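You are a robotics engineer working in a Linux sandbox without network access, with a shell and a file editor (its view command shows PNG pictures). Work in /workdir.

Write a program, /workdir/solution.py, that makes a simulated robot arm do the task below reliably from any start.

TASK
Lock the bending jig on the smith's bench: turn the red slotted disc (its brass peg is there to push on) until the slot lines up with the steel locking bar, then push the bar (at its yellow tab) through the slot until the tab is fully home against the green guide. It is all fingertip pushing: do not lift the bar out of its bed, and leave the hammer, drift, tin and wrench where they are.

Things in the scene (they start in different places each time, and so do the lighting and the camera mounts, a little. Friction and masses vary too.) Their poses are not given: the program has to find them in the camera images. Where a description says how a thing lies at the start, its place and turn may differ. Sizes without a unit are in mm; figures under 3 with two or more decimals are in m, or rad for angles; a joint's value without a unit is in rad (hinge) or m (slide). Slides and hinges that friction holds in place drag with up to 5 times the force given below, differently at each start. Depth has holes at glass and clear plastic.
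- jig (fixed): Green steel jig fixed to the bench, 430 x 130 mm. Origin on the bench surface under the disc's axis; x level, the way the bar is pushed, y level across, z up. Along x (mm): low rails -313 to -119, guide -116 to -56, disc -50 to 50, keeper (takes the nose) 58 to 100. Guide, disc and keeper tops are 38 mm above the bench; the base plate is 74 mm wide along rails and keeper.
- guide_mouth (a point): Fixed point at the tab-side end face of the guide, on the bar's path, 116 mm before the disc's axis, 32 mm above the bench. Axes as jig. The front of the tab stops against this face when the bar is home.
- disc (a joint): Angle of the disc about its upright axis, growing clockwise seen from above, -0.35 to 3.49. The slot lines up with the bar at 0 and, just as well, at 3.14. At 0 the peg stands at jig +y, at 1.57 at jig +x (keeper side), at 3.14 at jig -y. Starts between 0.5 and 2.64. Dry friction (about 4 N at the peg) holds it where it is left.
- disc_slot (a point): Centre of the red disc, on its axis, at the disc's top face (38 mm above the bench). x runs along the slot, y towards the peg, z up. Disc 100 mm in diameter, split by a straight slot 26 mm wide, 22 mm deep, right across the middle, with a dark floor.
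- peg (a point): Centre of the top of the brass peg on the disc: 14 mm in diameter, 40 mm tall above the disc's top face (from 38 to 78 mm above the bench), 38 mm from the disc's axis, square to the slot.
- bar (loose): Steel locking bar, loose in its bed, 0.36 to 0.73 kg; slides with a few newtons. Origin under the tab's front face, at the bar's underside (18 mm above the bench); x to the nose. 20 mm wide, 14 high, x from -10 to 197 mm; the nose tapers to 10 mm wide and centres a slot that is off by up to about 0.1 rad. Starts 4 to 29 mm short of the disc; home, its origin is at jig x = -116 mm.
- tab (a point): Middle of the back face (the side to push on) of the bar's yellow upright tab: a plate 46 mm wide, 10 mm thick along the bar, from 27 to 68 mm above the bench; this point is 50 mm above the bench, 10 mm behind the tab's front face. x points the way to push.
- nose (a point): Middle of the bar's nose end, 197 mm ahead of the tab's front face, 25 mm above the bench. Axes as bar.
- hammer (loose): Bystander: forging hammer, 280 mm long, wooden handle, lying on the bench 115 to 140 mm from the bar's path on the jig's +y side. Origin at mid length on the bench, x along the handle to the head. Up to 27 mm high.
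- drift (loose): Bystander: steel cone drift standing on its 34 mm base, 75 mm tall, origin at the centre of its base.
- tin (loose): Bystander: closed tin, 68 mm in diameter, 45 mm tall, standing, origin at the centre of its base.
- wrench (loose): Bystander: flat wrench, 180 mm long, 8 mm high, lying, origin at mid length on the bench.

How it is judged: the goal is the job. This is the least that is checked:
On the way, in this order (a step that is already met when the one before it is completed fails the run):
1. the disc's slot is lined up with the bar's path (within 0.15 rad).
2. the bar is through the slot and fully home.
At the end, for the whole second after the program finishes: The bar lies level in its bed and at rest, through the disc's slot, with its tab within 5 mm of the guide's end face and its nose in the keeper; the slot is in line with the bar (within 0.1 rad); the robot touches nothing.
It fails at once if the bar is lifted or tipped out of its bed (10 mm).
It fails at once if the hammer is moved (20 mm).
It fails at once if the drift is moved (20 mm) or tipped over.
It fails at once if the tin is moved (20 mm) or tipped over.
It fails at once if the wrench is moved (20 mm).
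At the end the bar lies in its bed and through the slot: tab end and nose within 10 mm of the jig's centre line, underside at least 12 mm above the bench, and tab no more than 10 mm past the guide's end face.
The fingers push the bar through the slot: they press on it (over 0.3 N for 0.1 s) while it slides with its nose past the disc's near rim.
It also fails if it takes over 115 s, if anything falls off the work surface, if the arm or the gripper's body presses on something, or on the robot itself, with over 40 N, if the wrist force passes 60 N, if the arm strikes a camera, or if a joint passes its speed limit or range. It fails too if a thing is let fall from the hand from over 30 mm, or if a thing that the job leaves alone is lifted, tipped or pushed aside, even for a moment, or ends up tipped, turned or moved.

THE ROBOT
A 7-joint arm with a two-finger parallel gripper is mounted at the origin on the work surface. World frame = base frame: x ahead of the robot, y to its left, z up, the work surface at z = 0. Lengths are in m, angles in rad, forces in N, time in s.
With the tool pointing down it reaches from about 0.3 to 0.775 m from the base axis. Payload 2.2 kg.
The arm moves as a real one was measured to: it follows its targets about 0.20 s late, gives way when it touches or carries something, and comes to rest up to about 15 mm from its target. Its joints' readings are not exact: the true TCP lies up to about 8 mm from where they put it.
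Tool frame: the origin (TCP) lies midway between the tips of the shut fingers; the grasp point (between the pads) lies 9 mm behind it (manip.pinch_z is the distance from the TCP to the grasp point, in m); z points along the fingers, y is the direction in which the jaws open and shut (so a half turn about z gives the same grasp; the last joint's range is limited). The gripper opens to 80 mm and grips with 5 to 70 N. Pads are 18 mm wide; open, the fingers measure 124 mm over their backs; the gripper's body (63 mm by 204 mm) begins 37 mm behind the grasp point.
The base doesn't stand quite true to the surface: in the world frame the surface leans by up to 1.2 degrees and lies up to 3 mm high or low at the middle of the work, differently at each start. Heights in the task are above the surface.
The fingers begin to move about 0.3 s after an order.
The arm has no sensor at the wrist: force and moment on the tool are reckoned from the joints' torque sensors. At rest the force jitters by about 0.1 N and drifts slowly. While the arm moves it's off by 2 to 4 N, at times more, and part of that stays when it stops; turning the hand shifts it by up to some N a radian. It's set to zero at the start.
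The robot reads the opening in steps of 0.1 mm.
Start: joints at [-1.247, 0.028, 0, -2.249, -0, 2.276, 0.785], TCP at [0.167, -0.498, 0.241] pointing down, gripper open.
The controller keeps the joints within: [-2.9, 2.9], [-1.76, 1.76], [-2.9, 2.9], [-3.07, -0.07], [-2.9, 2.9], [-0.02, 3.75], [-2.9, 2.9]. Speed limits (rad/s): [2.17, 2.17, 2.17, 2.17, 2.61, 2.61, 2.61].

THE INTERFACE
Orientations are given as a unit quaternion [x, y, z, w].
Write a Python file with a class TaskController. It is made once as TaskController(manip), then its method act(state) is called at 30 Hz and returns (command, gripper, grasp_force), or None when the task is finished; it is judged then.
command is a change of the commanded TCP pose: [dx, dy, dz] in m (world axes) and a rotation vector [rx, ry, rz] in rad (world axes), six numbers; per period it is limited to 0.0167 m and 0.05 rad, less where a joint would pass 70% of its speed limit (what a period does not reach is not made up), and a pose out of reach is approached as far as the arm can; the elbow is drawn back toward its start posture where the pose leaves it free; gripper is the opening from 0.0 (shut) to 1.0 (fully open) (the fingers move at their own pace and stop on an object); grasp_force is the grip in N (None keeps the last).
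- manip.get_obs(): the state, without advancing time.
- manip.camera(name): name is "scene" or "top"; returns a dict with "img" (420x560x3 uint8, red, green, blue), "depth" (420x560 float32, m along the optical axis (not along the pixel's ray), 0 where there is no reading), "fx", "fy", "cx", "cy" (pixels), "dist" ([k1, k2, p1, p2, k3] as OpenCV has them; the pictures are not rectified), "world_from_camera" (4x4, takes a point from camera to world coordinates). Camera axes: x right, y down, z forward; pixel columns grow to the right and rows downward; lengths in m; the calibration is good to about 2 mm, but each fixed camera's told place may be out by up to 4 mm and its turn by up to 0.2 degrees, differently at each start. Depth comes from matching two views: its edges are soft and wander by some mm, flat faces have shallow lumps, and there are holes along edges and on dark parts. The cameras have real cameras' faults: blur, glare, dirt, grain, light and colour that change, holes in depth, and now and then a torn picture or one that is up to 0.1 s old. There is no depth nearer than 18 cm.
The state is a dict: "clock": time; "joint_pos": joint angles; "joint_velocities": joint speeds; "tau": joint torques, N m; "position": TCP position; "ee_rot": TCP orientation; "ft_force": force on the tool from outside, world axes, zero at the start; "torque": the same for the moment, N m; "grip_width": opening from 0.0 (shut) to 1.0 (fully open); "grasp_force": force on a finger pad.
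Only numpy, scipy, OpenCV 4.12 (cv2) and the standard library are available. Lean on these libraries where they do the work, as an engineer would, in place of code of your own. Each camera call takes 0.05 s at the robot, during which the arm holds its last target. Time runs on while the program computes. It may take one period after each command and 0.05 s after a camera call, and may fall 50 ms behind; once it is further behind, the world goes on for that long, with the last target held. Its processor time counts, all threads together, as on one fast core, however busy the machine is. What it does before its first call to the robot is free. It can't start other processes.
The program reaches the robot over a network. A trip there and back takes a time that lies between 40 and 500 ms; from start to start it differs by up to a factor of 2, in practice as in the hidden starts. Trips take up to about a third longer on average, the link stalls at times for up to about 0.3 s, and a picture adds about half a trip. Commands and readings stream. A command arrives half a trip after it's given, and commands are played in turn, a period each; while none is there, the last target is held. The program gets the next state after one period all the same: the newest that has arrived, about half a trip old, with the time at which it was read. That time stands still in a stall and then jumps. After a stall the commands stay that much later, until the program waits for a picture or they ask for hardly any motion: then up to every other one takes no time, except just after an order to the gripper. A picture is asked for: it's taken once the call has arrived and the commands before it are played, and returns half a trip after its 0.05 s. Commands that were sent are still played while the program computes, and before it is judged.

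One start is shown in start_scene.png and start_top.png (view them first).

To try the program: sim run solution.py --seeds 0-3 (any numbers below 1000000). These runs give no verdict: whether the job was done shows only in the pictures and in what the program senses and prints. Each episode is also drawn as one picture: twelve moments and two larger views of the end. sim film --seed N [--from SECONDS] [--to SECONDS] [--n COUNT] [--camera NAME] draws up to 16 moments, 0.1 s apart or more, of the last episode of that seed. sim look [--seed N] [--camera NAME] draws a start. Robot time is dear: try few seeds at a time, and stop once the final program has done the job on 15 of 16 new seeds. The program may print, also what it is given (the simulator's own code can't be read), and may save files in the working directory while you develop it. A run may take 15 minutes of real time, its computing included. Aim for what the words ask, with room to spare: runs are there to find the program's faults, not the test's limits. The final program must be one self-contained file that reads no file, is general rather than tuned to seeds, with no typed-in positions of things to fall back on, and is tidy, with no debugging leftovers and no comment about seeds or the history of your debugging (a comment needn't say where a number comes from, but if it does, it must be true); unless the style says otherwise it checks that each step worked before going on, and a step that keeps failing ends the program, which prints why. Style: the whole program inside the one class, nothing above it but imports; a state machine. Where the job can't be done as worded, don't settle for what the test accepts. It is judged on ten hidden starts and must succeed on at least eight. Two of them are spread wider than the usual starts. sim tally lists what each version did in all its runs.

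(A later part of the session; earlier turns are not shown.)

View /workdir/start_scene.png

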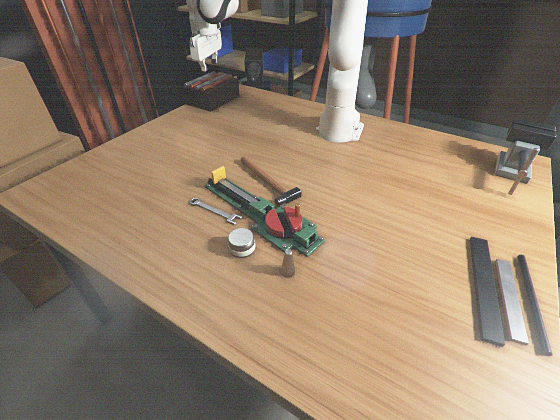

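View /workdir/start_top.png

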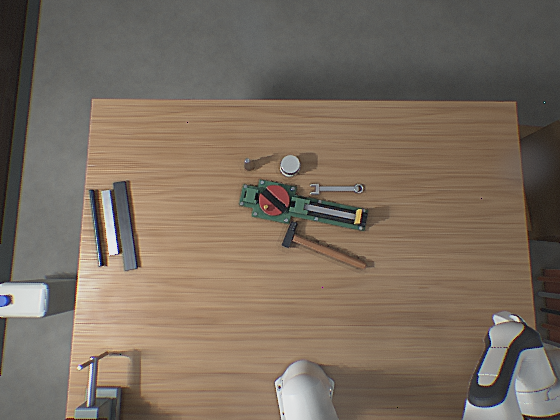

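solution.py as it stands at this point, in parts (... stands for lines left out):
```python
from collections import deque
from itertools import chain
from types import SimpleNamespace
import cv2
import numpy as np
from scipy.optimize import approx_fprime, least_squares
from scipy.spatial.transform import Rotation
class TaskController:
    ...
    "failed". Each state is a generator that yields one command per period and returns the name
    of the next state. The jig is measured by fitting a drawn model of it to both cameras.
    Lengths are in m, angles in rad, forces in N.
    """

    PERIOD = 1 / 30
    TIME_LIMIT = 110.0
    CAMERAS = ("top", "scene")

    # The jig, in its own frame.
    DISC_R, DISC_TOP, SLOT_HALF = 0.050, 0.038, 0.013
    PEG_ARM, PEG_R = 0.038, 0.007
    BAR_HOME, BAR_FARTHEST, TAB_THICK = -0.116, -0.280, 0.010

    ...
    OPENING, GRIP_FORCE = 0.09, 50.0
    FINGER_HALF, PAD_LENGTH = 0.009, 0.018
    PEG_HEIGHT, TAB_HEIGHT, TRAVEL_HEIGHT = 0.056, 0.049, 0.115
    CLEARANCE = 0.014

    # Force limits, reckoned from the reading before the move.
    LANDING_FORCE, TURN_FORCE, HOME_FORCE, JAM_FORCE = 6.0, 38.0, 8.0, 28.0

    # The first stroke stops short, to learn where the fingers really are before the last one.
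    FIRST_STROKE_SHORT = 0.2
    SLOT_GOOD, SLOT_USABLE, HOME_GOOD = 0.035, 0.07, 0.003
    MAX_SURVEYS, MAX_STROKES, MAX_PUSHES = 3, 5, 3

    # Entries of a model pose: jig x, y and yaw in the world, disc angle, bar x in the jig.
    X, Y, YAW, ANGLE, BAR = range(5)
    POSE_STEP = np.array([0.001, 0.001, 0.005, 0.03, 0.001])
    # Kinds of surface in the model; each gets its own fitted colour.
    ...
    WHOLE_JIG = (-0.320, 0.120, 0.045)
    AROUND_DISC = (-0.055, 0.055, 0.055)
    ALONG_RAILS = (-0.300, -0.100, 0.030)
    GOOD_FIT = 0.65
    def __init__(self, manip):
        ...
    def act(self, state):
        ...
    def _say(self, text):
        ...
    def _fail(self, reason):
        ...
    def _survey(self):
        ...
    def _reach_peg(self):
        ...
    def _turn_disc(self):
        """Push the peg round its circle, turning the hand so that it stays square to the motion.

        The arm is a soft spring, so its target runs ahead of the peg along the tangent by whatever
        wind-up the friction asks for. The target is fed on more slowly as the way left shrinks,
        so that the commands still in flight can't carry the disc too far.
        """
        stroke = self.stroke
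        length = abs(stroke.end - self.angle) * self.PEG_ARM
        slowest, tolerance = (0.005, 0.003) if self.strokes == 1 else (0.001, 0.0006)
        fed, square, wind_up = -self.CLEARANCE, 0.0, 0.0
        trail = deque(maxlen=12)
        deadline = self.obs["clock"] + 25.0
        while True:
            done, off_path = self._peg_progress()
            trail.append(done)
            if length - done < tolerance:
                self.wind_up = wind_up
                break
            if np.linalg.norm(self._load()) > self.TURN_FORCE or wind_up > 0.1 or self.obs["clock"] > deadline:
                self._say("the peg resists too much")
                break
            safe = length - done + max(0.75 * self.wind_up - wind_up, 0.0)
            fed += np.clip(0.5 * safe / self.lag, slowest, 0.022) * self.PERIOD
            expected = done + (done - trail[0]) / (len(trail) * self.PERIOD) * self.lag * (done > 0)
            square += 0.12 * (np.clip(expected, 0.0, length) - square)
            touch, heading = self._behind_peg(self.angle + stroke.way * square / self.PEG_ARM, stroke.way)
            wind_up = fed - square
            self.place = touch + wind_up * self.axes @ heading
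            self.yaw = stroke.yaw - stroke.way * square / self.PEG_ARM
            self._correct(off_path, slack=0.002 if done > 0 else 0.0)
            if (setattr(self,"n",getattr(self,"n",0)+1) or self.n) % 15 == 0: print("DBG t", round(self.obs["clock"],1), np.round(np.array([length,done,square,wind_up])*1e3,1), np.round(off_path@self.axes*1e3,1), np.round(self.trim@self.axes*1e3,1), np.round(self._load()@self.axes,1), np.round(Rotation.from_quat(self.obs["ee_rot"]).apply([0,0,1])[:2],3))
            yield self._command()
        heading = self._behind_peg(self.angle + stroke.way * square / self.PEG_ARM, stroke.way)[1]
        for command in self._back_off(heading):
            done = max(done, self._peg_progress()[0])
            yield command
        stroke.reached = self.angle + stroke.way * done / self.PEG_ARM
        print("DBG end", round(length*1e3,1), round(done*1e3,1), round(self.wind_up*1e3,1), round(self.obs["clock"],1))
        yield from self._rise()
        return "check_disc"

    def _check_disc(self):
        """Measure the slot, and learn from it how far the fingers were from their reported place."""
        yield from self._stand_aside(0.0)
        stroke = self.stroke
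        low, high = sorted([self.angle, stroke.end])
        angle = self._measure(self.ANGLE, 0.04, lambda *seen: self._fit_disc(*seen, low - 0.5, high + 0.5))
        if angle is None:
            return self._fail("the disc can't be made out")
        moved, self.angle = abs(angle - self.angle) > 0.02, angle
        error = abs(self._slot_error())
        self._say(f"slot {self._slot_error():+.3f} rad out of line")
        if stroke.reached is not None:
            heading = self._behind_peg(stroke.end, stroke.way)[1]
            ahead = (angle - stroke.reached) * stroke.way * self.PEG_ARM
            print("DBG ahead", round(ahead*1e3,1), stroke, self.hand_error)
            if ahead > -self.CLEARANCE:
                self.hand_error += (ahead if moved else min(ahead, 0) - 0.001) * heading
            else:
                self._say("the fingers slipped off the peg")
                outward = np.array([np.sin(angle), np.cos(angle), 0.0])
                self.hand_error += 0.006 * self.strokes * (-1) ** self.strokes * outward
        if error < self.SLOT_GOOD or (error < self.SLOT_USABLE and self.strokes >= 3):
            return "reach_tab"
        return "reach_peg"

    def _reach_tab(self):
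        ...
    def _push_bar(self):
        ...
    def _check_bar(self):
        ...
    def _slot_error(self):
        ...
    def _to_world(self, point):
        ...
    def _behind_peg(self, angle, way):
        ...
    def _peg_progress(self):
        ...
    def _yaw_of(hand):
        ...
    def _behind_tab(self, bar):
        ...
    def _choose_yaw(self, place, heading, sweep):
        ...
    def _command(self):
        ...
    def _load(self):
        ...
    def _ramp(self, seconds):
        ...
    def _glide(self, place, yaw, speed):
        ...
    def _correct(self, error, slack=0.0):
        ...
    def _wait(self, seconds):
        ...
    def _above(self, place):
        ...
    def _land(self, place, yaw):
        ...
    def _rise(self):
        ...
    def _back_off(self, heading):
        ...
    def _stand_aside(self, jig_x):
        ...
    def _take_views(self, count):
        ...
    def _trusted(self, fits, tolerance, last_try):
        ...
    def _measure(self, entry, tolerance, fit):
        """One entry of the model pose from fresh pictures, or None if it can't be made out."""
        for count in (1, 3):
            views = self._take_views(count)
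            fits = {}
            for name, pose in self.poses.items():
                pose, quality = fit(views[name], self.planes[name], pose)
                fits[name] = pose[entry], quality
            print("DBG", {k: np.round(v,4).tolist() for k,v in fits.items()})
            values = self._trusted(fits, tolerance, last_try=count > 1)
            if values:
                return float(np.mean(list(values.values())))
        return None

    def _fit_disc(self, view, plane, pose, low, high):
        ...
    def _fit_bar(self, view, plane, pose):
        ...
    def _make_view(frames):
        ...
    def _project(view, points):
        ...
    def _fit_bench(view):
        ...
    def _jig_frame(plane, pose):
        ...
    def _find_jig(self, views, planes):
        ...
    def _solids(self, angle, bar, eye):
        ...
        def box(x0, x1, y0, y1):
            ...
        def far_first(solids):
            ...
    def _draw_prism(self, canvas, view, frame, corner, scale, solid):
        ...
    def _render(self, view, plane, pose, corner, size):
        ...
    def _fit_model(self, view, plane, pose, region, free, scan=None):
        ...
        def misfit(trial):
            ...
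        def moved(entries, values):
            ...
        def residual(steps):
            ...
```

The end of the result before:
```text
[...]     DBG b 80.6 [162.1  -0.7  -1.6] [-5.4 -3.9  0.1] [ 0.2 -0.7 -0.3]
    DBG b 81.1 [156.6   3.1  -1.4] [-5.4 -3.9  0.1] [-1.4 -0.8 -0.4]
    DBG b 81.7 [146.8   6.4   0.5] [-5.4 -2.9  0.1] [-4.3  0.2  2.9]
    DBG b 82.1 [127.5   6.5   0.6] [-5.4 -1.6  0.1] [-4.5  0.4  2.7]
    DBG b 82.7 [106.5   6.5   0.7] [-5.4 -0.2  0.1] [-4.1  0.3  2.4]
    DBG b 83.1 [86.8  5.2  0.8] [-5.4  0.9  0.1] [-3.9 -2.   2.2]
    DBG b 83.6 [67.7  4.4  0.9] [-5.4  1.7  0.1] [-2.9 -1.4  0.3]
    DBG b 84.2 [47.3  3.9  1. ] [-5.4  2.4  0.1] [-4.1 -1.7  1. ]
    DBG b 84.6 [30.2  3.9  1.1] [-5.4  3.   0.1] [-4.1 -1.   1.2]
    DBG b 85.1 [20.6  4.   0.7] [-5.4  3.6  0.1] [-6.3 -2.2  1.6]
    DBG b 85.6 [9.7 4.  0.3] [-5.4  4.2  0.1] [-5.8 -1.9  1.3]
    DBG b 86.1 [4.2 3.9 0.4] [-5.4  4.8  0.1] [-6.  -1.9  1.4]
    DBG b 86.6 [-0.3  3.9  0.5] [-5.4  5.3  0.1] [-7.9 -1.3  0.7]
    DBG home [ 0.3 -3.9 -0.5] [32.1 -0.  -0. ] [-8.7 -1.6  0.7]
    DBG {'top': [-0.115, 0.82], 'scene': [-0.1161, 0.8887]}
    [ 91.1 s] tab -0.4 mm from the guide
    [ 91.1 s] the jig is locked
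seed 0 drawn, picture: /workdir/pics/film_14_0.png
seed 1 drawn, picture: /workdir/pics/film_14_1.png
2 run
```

```bash
cd /workdir; mkdir -p chk; cat > ed2.py <<'E'
s=open('solution.py').read()
def rep(a,b):
    global s
    assert a in s,a
    s=s.replace(a,b)
rep("slack=0.002 if done > 0 else 0.0","slack=0.004 if done > -0.004 else 0.0")
rep("(0.001, 0.0006)","(0.0015, 0.0007)")
rep("0.75 * self.wind_up","0.8 * self.wind_up")
rep("= 0.035, 0.07, 0.003","= 0.045, 0.07, 0.003")
rep("self._measure(self.ANGLE, 0.04,","self._measure(self.ANGLE, 0.08,")
rep("return float(np.mean(list(values.values())))","return np.average(list(values.values()), weights=[self.CAMERAS[name] for name in values])")
rep('    CAMERAS = ("top", "scene")','    # Each camera\'s weight in a check; the scene camera sees the slot foreshortened.\n    CAMERAS = {"top": 0.8, "scene": 0.2}')
rep("            views = self._take_views(count)\n","            views = self._take_views(count)\n            __import__('pickle').dump((views,self.planes,self.poses,entry),open(f'chk/{self.origin[0]:.4f}_{self.obs[\"clock\"]:05.1f}_{count}.pkl','wb'))  # DBG\n")
rep("% 15 == 0","% 30 == 0")
open('solution.py','w').write(s)
E
python3 ed2.py; sim run solution.py --seeds 2-5 | cut -c1-200
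```

View /workdir/pics/film_14_1.png

```text
seed 2: ran (57.9 s, 2.94 s of it while the program computed)
  peaks (forces smoothed over 0.04 s; joint_speed as a share of its limit): {'wrist_N': 14.13, 'joint_speed': 0.31}
  printed:
    DBG {'top': (array([ 0.58743864,  0.01611268,  1.33930482,  1.77975576, -0.25831427]), np.float64(0.9042806853705612)), 'scene': (array([ 0.5812751 ,  0.01548339,  1.33938686,  1.7629746 , -0.2568
    [  3.0 s] jig at (0.584, 0.016), yaw 1.34; disc at 1.77
    DBG hover [-1.5  2.9 -1.6] [-0.18  0.39  0.29 -2.14 -0.19  2.52 -1.68] 0.67
    DBG landed [0.3 1.  1.1] [-1.  -0.8  0.5] 11.7
    DBG t 12.7 [44.5 -3.2  0.   8. ] [-0.5  0.1 -1.2] [ 3.  -6.  -1.1] [-0.9 -1.1  0.3] [-0.002 -0.005]
    DBG t 13.7 [44.5  6.5  8.8 21.2] [ 1.  -0.6 -0.1] [ 3.  -6.  -1.1] [2.3 7.5 2.4] [-0.016  0.007]
    DBG t 14.7 [44.5 15.8 19.4 32.5] [-1.9  0.8 -0.4] [ 3.  -6.  -1.1] [ 5.2 11.7  3.5] [-0.034  0.013]
    DBG t 15.7 [44.5 29.7 34.7 32.2] [-1.8  2.7 -0.4] [ 3.  -6.  -1.1] [14.9  8.1  2.1] [-0.017  0.027]
    DBG t 16.7 [44.5 37.9 41.1 33.7] [-1.8  3.9 -0.4] [ 3.  -6.  -1.1] [16.8  4.8  0.7] [-0.01   0.027]
    DBG end 44.5 45.5 37.0 19.3
    DBG {'top': [2.9149, 0.9026], 'scene': [2.9316, 0.8766]}
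    [ 22.2 s] slot -0.223 rad out of line
    DBG ahead -2.0 namespace(way=np.float64(1.0), end=np.float64(2.941592653589793), yaw=np.float64(2.709620137810625), reached=np.float64(2.9695464401619347)) [0. 0. 0.]
    DBG hover [ 0.3  3.7 -0.6] [-0.01  0.49  0.08 -1.96 -0.04  2.46 -0.69] 0.67
    DBG landed [-0.5  0.5  1.1] [0.3 0.  0.4] 28.6
    DBG t 28.6 [  8.5 -13.6   0.  -12.5] [ 0.  -0.2 -1.3] [ 2.5 -6.8 -0.1] [0.4 0.1 0.3] [-0.012  0.002]
    DBG t 29.6 [ 8.5 -4.4  0.   9.5] [-0.2  1.1 -1. ] [ 2.4 -6.2 -1.1] [0.6 0.9 0.9] [-0.011 -0.008]
    DBG t 30.6 [ 8.5 -1.2  0.  25.4] [-0.3  1.4 -0.8] [ 2.4 -6.2 -1.1] [7.8 4.5 2.9] [-0.012  0.001]
    DBG t 31.6 [ 8.5 -0.8  0.  33.2] [-0.3  1.5 -0.8] [ 2.4 -6.2 -1.1] [12.1  5.8  2.7] [-0.012  0.007]
    DBG t 32.6 [ 8.5  3.2  4.8 34.2] [-0.4  1.9 -1. ] [ 2.4 -6.2 -1.1] [13.3  4.8  0.2] [-0.011  0.013]
    DBG t 33.6 [ 8.5  6.4  7.8 33.9] [-0.2  1.6 -1.1] [ 2.4 -6.2 -1.1] [14.2  4.   0. ] [-0.006  0.025]
    DBG end 8.5 8.0 34.3 35.8
    DBG {'top': [3.1745, 0.9006], 'scene': [3.1928, 0.8833]}
    [ 38.7 s] slot +0.037 rad out of line
    DBG ahead 1.8 namespace(way=np.float64(1.0), end=np.float64(3.1415926535897936), yaw=np.float64(1.5627690996298627), reached=np.float64(3.1298946948388444)) [0.00191243 0.00038767 0.        ]
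    DBG hover [3.7 5.  0.3] [-0.45  0.4  -0.03 -2.11  0.03  2.5  -1.03] 0.67
    DBG landed [ 0.1 -0.7  1.3] [-0.2 -1.2  1.2] 44.3
    DBG b 44.7 [155.7   1.2  -1.7] [-3.6 -6.5  0.1] [-0.4 -0.7  1.2]
    DBG b 45.7 [132.1   6.1  -0.9] [-3.6 -5.1  0.1] [-5.3  0.7  3.8]
    DBG b 46.7 [94.5  7.2  1. ] [-3.6 -1.4  0.1] [-3.7  0.4  3.1]
    DBG b 47.7 [54.8  4.8  1.1] [-3.6  1.8  0.1] [-5.1 -1.   4. ]
    DBG b 48.7 [20.2  3.9  1.1] [-3.6  3.4  0.1] [-4.4 -2.9  3.4]
    DBG b 49.7 [5.5 3.7 0.7] [-3.6  4.7  0.1] [-3.3 -2.4  2.6]
    DBG b 50.7 [-0.4  3.4  0.5] [-3.6  5.8  0.1] [-6.9 -3.   2.9]
    DBG home [ 0.4 -3.4 -0.5] [27.1 -0.  -0. ] [-8.  -3.1  3. ]
    DBG {'top': [-0.1167, 0.7994], 'scene': [-0.1164, 0.921]}
    [ 55.1 s] tab 0.7 mm from the guide
    [ 55.1 s] the jig is locked
seed 3: ran (62.03 s, 2.44 s of it while the program computed)
  peaks (forces smoothed over 0.04 s; joint_speed as a share of its limit): {'wrist_N': 21.47, 'joint_speed': 0.38}
  printed:
    DBG {'top': (array([ 0.59173051, -0.01217199,  1.61570523,  0.71030295, -0.26564309]), np.float64(0.9117648336292767)), 'scene': (array([ 0.59443795, -0.00615852,  1.61566128,  0.70114115, -0.2624
    [  4.0 s] jig at (0.593, -0.009), yaw 1.62; disc at 0.71
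    DBG hover [-0.9  3.  -1.9] [-0.24  0.41  0.3  -2.13 -0.21  2.52  0.09] 0.79
    DBG landed [0.1 1.  1.2] [-1.7  0.1 -0.4] 11.6
    DBG t 12.5 [ 19.2 -10.4   0.    7.3] [ 2.3  2.7 -1.2] [ 1.2 -6.7 -1.1] [-0.9  0.1 -0.9] [-0.01  -0.006]
    DBG t 13.5 [19.2 -2.   0.  22. ] [3.8 4.4 2.6] [ 2.  -5.7 -1.2] [ 2.5 -2.4  0.9] [-0.002  0.001]
    DBG t 14.5 [19.2 -1.5  0.  35.2] [3.8 4.4 2.4] [ 2.  -5.4 -1.2] [ 7.  -7.  -0.8] [0.015 0.009]
    DBG t 15.5 [19.2 -1.   0.  48.1] [3.7 4.4 2.2] [ 2.  -5.2 -1.2] [ 11.1 -11.   -2.5] [0.032 0.017]
    DBG t 16.5 [19.2  7.7 12.5 46.2] [3.4 4.1 2.2] [ 2.  -5.  -1.2] [ 11.2 -12.   -1.5] [0.035 0.016]
    DBG t 17.5 [19.2 14.  16.7 47.3] [2.1 6.9 2.1] [ 2.  -4.1 -1.2] [16.9 -4.2  3.5] [0.027 0.033]
    DBG end 19.2 19.9 48.7 20.1
    DBG {'top': [0.2066, 0.9241], 'scene': [0.2015, 0.8581]}
    [ 22.9 s] slot +0.206 rad out of line
    DBG ahead -0.9 namespace(way=np.float64(-1.0), end=np.float64(0.2), yaw=np.float64(0.9100353715394585), reached=np.float64(0.1831562291897978)) [0. 0. 0.]
    DBG hover [0.5 5.4 0.6] [-0.07  0.34  0.11 -2.21 -0.04  2.54 -0.55] 0.79
    DBG landed [-0.4 -1.1  1.3] [ 1.9 -0.3  0.9] 29.7
    DBG t 30.1 [  7.8 -13.9   0.   -4.5] [ 0.4  1.9 -1.6] [ 0.1 -7.2 -0.6] [ 2.1 -0.3  1.2] [-0.011  0.001]
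    DBG t 31.1 [ 7.8 -1.   0.  17.3] [ 0.8  3.9 -0.9] [ 0.4 -6.  -1.3] [ 5.1 -0.2  1.6] [-0.012 -0.008]
    DBG t 32.0 [ 7.8 -0.   0.  31.4] [ 0.9  4.2 -0.8] [ 0.4 -6.  -1.3] [12.9  0.1  4.1] [-0.011  0.002]
    DBG t 33.1 [ 7.8  0.7  1.  37.7] [ 0.9  4.6 -0.7] [ 0.4 -5.8 -1.3] [17.5  0.3  5.5] [-0.01   0.008]
    DBG t 34.0 [ 7.8  1.   1.2 42.1] [ 0.8  4.8 -0.7] [ 0.4 -5.4 -1.3] [19.8  0.8  6. ] [-0.011  0.012]
    DBG t 35.1 [ 7.8  1.2  1.3 46.2] [ 0.8  4.8 -0.8] [ 0.4 -4.9 -1.3] [21.8 -0.   5.6] [-0.01   0.015]
    DBG t 36.1 [ 7.8  2.8  3.6 47.7] [ 0.7  4.6 -0.8] [ 0.4 -4.4 -1.3] [22.6 -0.3  6. ] [-0.01   0.017]
    DBG t 37.1 [ 7.8  6.3  7.5 45.9] [ 0.3  4.8 -0.9] [ 0.4 -4.  -1.3] [22.6  2.4  7.4] [-0.011  0.023]
    DBG end 7.8 9.1 46.0 39.2
    DBG {'top': [0.0263, 0.9312], 'scene': [0.0295, 0.8555]}
    [ 42.0 s] slot +0.027 rad out of line
    DBG ahead -2.3 namespace(way=np.float64(-1.0), end=np.float64(1.1102230246251565e-16), yaw=np.float64(1.410157602318078), reached=np.float64(-0.033212113935678106)) [ 0.00083443 -0.00016915  0.   
    DBG hover [ 3.6  1.8 -0.8] [-0.46  0.63 -0.01 -1.71  0.02  2.35 -1.29] 0.79
    DBG landed [0.6 0.4 1. ] [-1.7  0.3  1.6] 48.2
    DBG b 49.0 [157.8   3.4  -1.1] [-5.6 -5.5 -0.1] [-1.8 -0.4  1.9]
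    DBG b 50.0 [130.3   8.3   1.6] [-5.6 -2.2 -0.1] [-6.  -0.2  3.8]
    DBG b 51.0 [89.4  5.8  1.7] [-5.6  1.2 -0.1] [-5.2 -0.3  3.3]
    DBG b 52.0 [49.9  5.3  1.7] [-5.6  3.4 -0.1] [-5.2 -0.9  2.6]
    DBG b 53.0 [16.3  3.1  2. ] [-5.6  4.8 -0.1] [-5.6 -1.1  3.3]
    DBG b 54.0 [2.7 2.9 1.6] [-5.6  5.4 -0.1] [-5.4 -1.4  2.6]
    DBG home [ 1.6 -3.  -1.6] [26.8 -0.   0. ] [-8.4 -2.   3.8]
    DBG {'top': [-0.1162, 0.8891], 'scene': [-0.1155, 0.9225]}
    [ 58.9 s] tab 0.0 mm from the guide
    [ 58.9 s] the jig is locked
seed 4: ran (69.98 s, 3.02 s of it while the program computed)
  peaks (forces smoothed over 0.04 s; joint_speed as a share of its limit): {'wrist_N': 10.62, 'joint_speed': 0.32}
  printed:
    DBG {'top': (array([ 0.59438207,  0.16605573,  1.33283678,  1.79730369, -0.26652957]), np.float64(0.9189993022680275)), 'scene': (array([ 0.59263892,  0.16513083,  1.33416628,  1.79563338, -0.2649
    [  3.7 s] jig at (0.594, 0.166), yaw 1.33; disc at 1.80
    DBG hover [-2.5  2.  -2.3] [ 0.07  0.5   0.29 -1.96 -0.22  2.44 -1.39] 0.74
    DBG landed [-1.4  2.2  1. ] [ 1.9 -0.3 -0.4] 12.3
    DBG t 13.2 [43.5 -5.6  0.   8. ] [-0.1  0.  -1.2] [ 4.8 -4.7 -0.9] [2.4 1.  0.5] [-0.002 -0.005]
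    DBG t 14.2 [43.5  6.3 10.6 19.4] [-0.1  0.  -0.1] [ 4.8 -4.7 -0.9] [3.  6.7 1.7] [-0.012  0.009]
    DBG t 15.2 [43.5 18.8 25.5 25.3] [-2.6  1.2 -0.3] [ 4.8 -4.7 -0.9] [1.7 7.9 1.7] [-0.019  0.012]
    DBG t 16.2 [43.5 32.  36.9 25. ] [-1.6  3.2 -0.4] [ 4.8 -4.7 -0.9] [ 9.4  1.6 -2.4] [-0.005  0.023]
    DBG t 17.2 [43.5 40.2 42.4 25.2] [-1.5  4.3 -0.4] [ 4.8 -4.6 -0.9] [ 8.2 -1.4 -2.2] [0.001 0.022]
    DBG end 43.5 44.6 25.2 18.8
    DBG {'top': [2.9513, 0.94], 'scene': [2.9714, 0.8794]}
    [ 21.7 s] slot -0.186 rad out of line
    DBG ahead -0.6 namespace(way=np.float64(1.0), end=np.float64(2.941592653589793), yaw=np.float64(2.678530279355056), reached=np.float64(2.9713793673529665)) [0. 0. 0.]
    DBG hover [-0.9  3.7 -0.7] [ 0.23  0.58  0.07 -1.79 -0.04  2.38 -0.42] 0.74
    DBG landed [-1.9  1.3  0.8] [-3.1  1.2  0. ] 28.4
    DBG t 29.4 [ 7.1 -6.8  0.   7.7] [-0.4  2.4 -1. ] [ 3.8 -5.3 -0.7] [-1.3  1.6 -1.5] [-0.007 -0.01 ]
    DBG t 30.4 [ 7.1 -1.3  0.  18.4] [-0.8  4.1 -0.8] [ 3.7 -5.  -0.9] [2.3 5.4 0.4] [-0.009 -0.006]
    DBG t 31.3 [ 7.1 -1.   0.  24.1] [-0.8  4.2 -0.8] [ 3.7 -4.8 -0.9] [5.1 6.8 0.9] [-0.008 -0.001]
    DBG t 32.4 [ 7.1  1.5  2.8 26.2] [-0.9  4.5 -0.8] [ 3.7 -4.6 -0.9] [6.1 7.2 0.3] [-0.006  0.002]
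    DBG t 33.4 [ 7.1  5.4  6.7 24.8] [-0.4  4.5 -0.9] [ 3.7 -4.2 -0.9] [6.3 5.5 1.2] [-0.003  0.016]
    DBG end 7.1 7.0 25.1 35.2
    DBG {'top': [3.1887, 0.9429], 'scene': [3.1993, 0.8948]}
    [ 38.1 s] slot +0.049 rad out of line
    DBG ahead 2.0 namespace(way=np.float64(1.0), end=np.float64(3.1415926535897936), yaw=np.float64(1.5197134876181795), reached=np.float64(3.139028567374)) [0.00059639 0.00012089 0.        ]
    DBG hover [ 0.3  4.1 -0.7] [ 0.14  0.51  0.07 -1.91 -0.03  2.43 -0.28] 0.74
    DBG landed [-1.9  1.8  0.7] [ 1.9 -0.4 -1.8] 44.5
    DBG t 45.1 [  1.9 -14.5   0.   -0.1] [ 0.   0.6 -1.5] [ 2.5 -6.2 -0.5] [ 1.6 -0.1 -2.1] [-0.01   0.002]
    DBG end 1.9 2.0 11.0 47.2
    DBG {'top': [3.1882, 0.9427], 'scene': [3.1995, 0.8966]}
    [ 49.9 s] slot +0.049 rad out of line
    DBG ahead -2.0 namespace(way=np.float64(-1.0), end=np.float64(3.141592653589793), yaw=np.float64(1.284235789976114), reached=np.float64(3.139119306401763)) [-0.00137326  0.00012089  0.        ]
    DBG hover [2.1 0.4 1. ] [-0.2   0.29 -0.02 -2.25  0.03  2.53 -0.77] 0.74
    DBG landed [-0.4  3.7  1.2] [ 0.5  0.6 -1.3] 56.4
    DBG b 56.6 [164.   -3.2  -1.6] [-2.  -3.9 -0.3] [ 0.4  0.5 -1.4]
    DBG b 57.6 [147.1  -1.7  -1.4] [-2.  -4.1 -0.3] [-2.4 -0.1 -1.6]
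    DBG b 58.6 [107.1  -1.2  -1.4] [-2.  -4.1 -0.3] [-2.9  0.4 -0.4]
    DBG b 59.6 [67.2 -0.3 -1.6] [-2.  -4.1 -0.3] [-1.2  0.5  0.5]
    DBG b 60.6 [30.1 -0.3 -1.7] [-2.  -4.1 -0.3] [-2.5  2.1  1.7]
    DBG b 61.6 [10.  -0.4 -2. ] [-2.  -4.1 -0.3] [-4.3  2.2  0.9]
    DBG b 62.6 [ 2.2 -0.6 -2.4] [-2.  -4.1 -0.5] [-6.8  2.5  1.7]
    DBG home [-2.2  0.6  2.4] [21.6  0.   0. ] [-8.   2.7  2.2]
    DBG {'top': [-0.1158, 0.8605], 'scene': [-0.1164, 0.9357]}
    [ 67.0 s] tab -0.1 mm from the guide
    [ 67.0 s] the jig is locked
seed 5: ran (59.55 s, 2.78 s of it while the program computed)
  peaks (forces smoothed over 0.04 s; joint_speed as a share of its limit): {'wrist_N': 13.79, 'joint_speed': 0.3}
  printed:
    DBG {'top': (array([ 0.62983456,  0.0405459 ,  1.44615725,  0.61911387, -0.26581389]), np.float64(0.8864378774505568)), 'scene': (array([ 0.63528284,  0.04231805,  1.4539012 ,  0.61587389, -0.2643
    [  3.5 s] jig at (0.633, 0.041), yaw 1.45; disc at 0.62
    DBG hover [-1.9  2.6 -2.3] [-0.14  0.53  0.29 -1.92 -0.23  2.43  0.25] 0.73
    DBG landed [0.1 1.9 1. ] [-0.5 -0.8 -0. ] 11.3
    DBG t 12.2 [ 15.9 -10.1   0.    6.8] [ 2.2  3.1 -0.8] [ 3.2 -6.1 -0.9] [ 0.6 -1.2 -0.7] [-0.01  -0.007]
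    DBG t 13.3 [15.9 -1.6  0.  20.3] [3.2 4.4 5. ] [ 3.9 -4.9 -0.3] [ 2.  -2.7 -0.5] [-0.    -0.001]
    DBG t 14.3 [15.9 -1.   0.  32.1] [3.2 4.4 4.8] [ 3.9 -4.6  0.3] [ 6.  -7.4 -3. ] [0.019 0.008]
    DBG t 15.2 [15.9  2.4  3.5 39.7] [2.9 4.1 4.6] [ 3.9 -4.4  0.8] [ 8.9 -8.2 -3.9] [0.031 0.014]
    DBG t 16.3 [15.9 10.  13.1 36.5] [2.2 5.3 4.7] [ 3.9 -4.1  1.3] [10.6 -6.8 -4.4] [0.026 0.02 ]
    DBG end 15.9 15.9 37.5 18.6
    DBG {'top': [0.212, 0.9185], 'scene': [0.2144, 0.849]}
    [ 21.6 s] slot +0.213 rad out of line
    DBG ahead -0.5 namespace(way=np.float64(-1.0), end=np.float64(0.20000000000000012), yaw=np.float64(0.832492315820005), reached=np.float64(0.200269478638542)) [0. 0. 0.]
    DBG hover [-0.3  3.6 -0.6] [ 0.03  0.46  0.1  -2.01 -0.05  2.48 -0.29] 0.73
    DBG landed [-0.5  0.7  1.3] [-0.3 -0.7 -0. ] 28.1
    DBG t 28.5 [  8.1 -13.9   0.   -5.2] [ 0.1  0.6 -1.6] [ 2.6 -6.5 -0.5] [-0.4 -0.5 -0.4] [-0.009 -0.004]
    DBG t 29.4 [ 8.1 -1.4  0.  16.1] [ 1.1  5.1 -0. ] [ 2.9 -5.  -1.2] [ 0.5 -0.8 -0.3] [-0.011 -0.011]
    DBG t 30.4 [ 8.1 -0.3  0.  27.4] [1.2 5.3 0.6] [ 2.9 -4.1 -1.2] [ 7.2 -0.9  3.3] [ 0.001 -0.   ]
    DBG t 31.5 [ 8.1  0.   0.1 33.3] [1.1 5.3 0.5] [ 2.9 -3.2 -1.2] [10.9 -2.5  2.3] [0.009 0.006]
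    DBG t 32.5 [ 8.1  1.1  1.1 37.6] [1.1 5.2 0.4] [ 2.9 -2.3 -1.2] [12.5 -3.   2.1] [0.014 0.008]
    DBG t 33.5 [ 8.1  5.8  7.6 34. ] [0.5 5.6 0.4] [ 2.9 -1.5 -1.2] [12.9 -2.9  2. ] [0.011 0.018]
    DBG t 34.5 [ 8.1  6.8  7.2 35.9] [0.1 5.9 0.4] [ 2.9 -0.2 -1.2] [12.8 -4.   2.2] [0.009 0.021]
    DBG end 8.1 8.1 36.0 36.7
    DBG {'top': [0.0297, 0.9165], 'scene': [0.0356, 0.8502]}
    [ 39.6 s] slot +0.031 rad out of line
    DBG ahead -1.2 namespace(way=np.float64(-1.0), end=np.float64(-1.1102230246251565e-16), yaw=np.float64(1.237503794544835), reached=np.float64(-0.0001849663114793232)) [ 4.55610801e-04 -9.23568816e
    DBG hover [ 3.   2.5 -0.9] [-0.39  0.56 -0.01 -1.85  0.02  2.42 -1.06] 0.73
    DBG landed [0.7 1.  1.1] [ 0.1 -0.6  1.1] 45.6
    DBG b 46.0 [162.9   0.3  -1.6] [-3.7 -6.1  0.1] [-0.1 -0.4  0.9]
    DBG b 47.0 [139.2   5.9  -0.3] [-3.7 -4.9  0.1] [-4.8 -0.1  3.2]
    DBG b 48.0 [99.5  7.8  2.2] [-3.7 -1.3  0.2] [-2.4 -0.7  3.1]
    DBG b 49.0 [59.   5.1  2.3] [-3.7  1.8  0.4] [-4.7 -0.1  3.1]
    DBG b 50.0 [23.5  4.6  2.1] [-3.7  3.7  0.5] [-6.1 -0.4  3.6]
    DBG b 51.0 [7.6 3.3 1.7] [-3.7  5.   0.5] [-4.5 -1.9  2. ]
    DBG b 52.0 [-0.4  3.2  1.7] [-3.7  5.8  0.5] [-6.6 -3.   1.8]
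    DBG home [ 0.5 -3.2 -1.7] [24.9  0.  -0. ] [-8.1 -3.   1.8]
    DBG {'top': [-0.1157, 0.8728], 'scene': [-0.1157, 0.8655]}
    [ 56.5 s] tab -0.3 mm from the guide
    [ 56.5 s] the jig is locked
seed 2 drawn, picture: /workdir/pics/film_18_2.png
seed 3 drawn, picture: /workdir/pics/film_18_3.png
seed 4 drawn, picture: /workdir/pics/film_18_4.png
seed 5 drawn, picture: /workdir/pics/film_18_5.png
4 run
```

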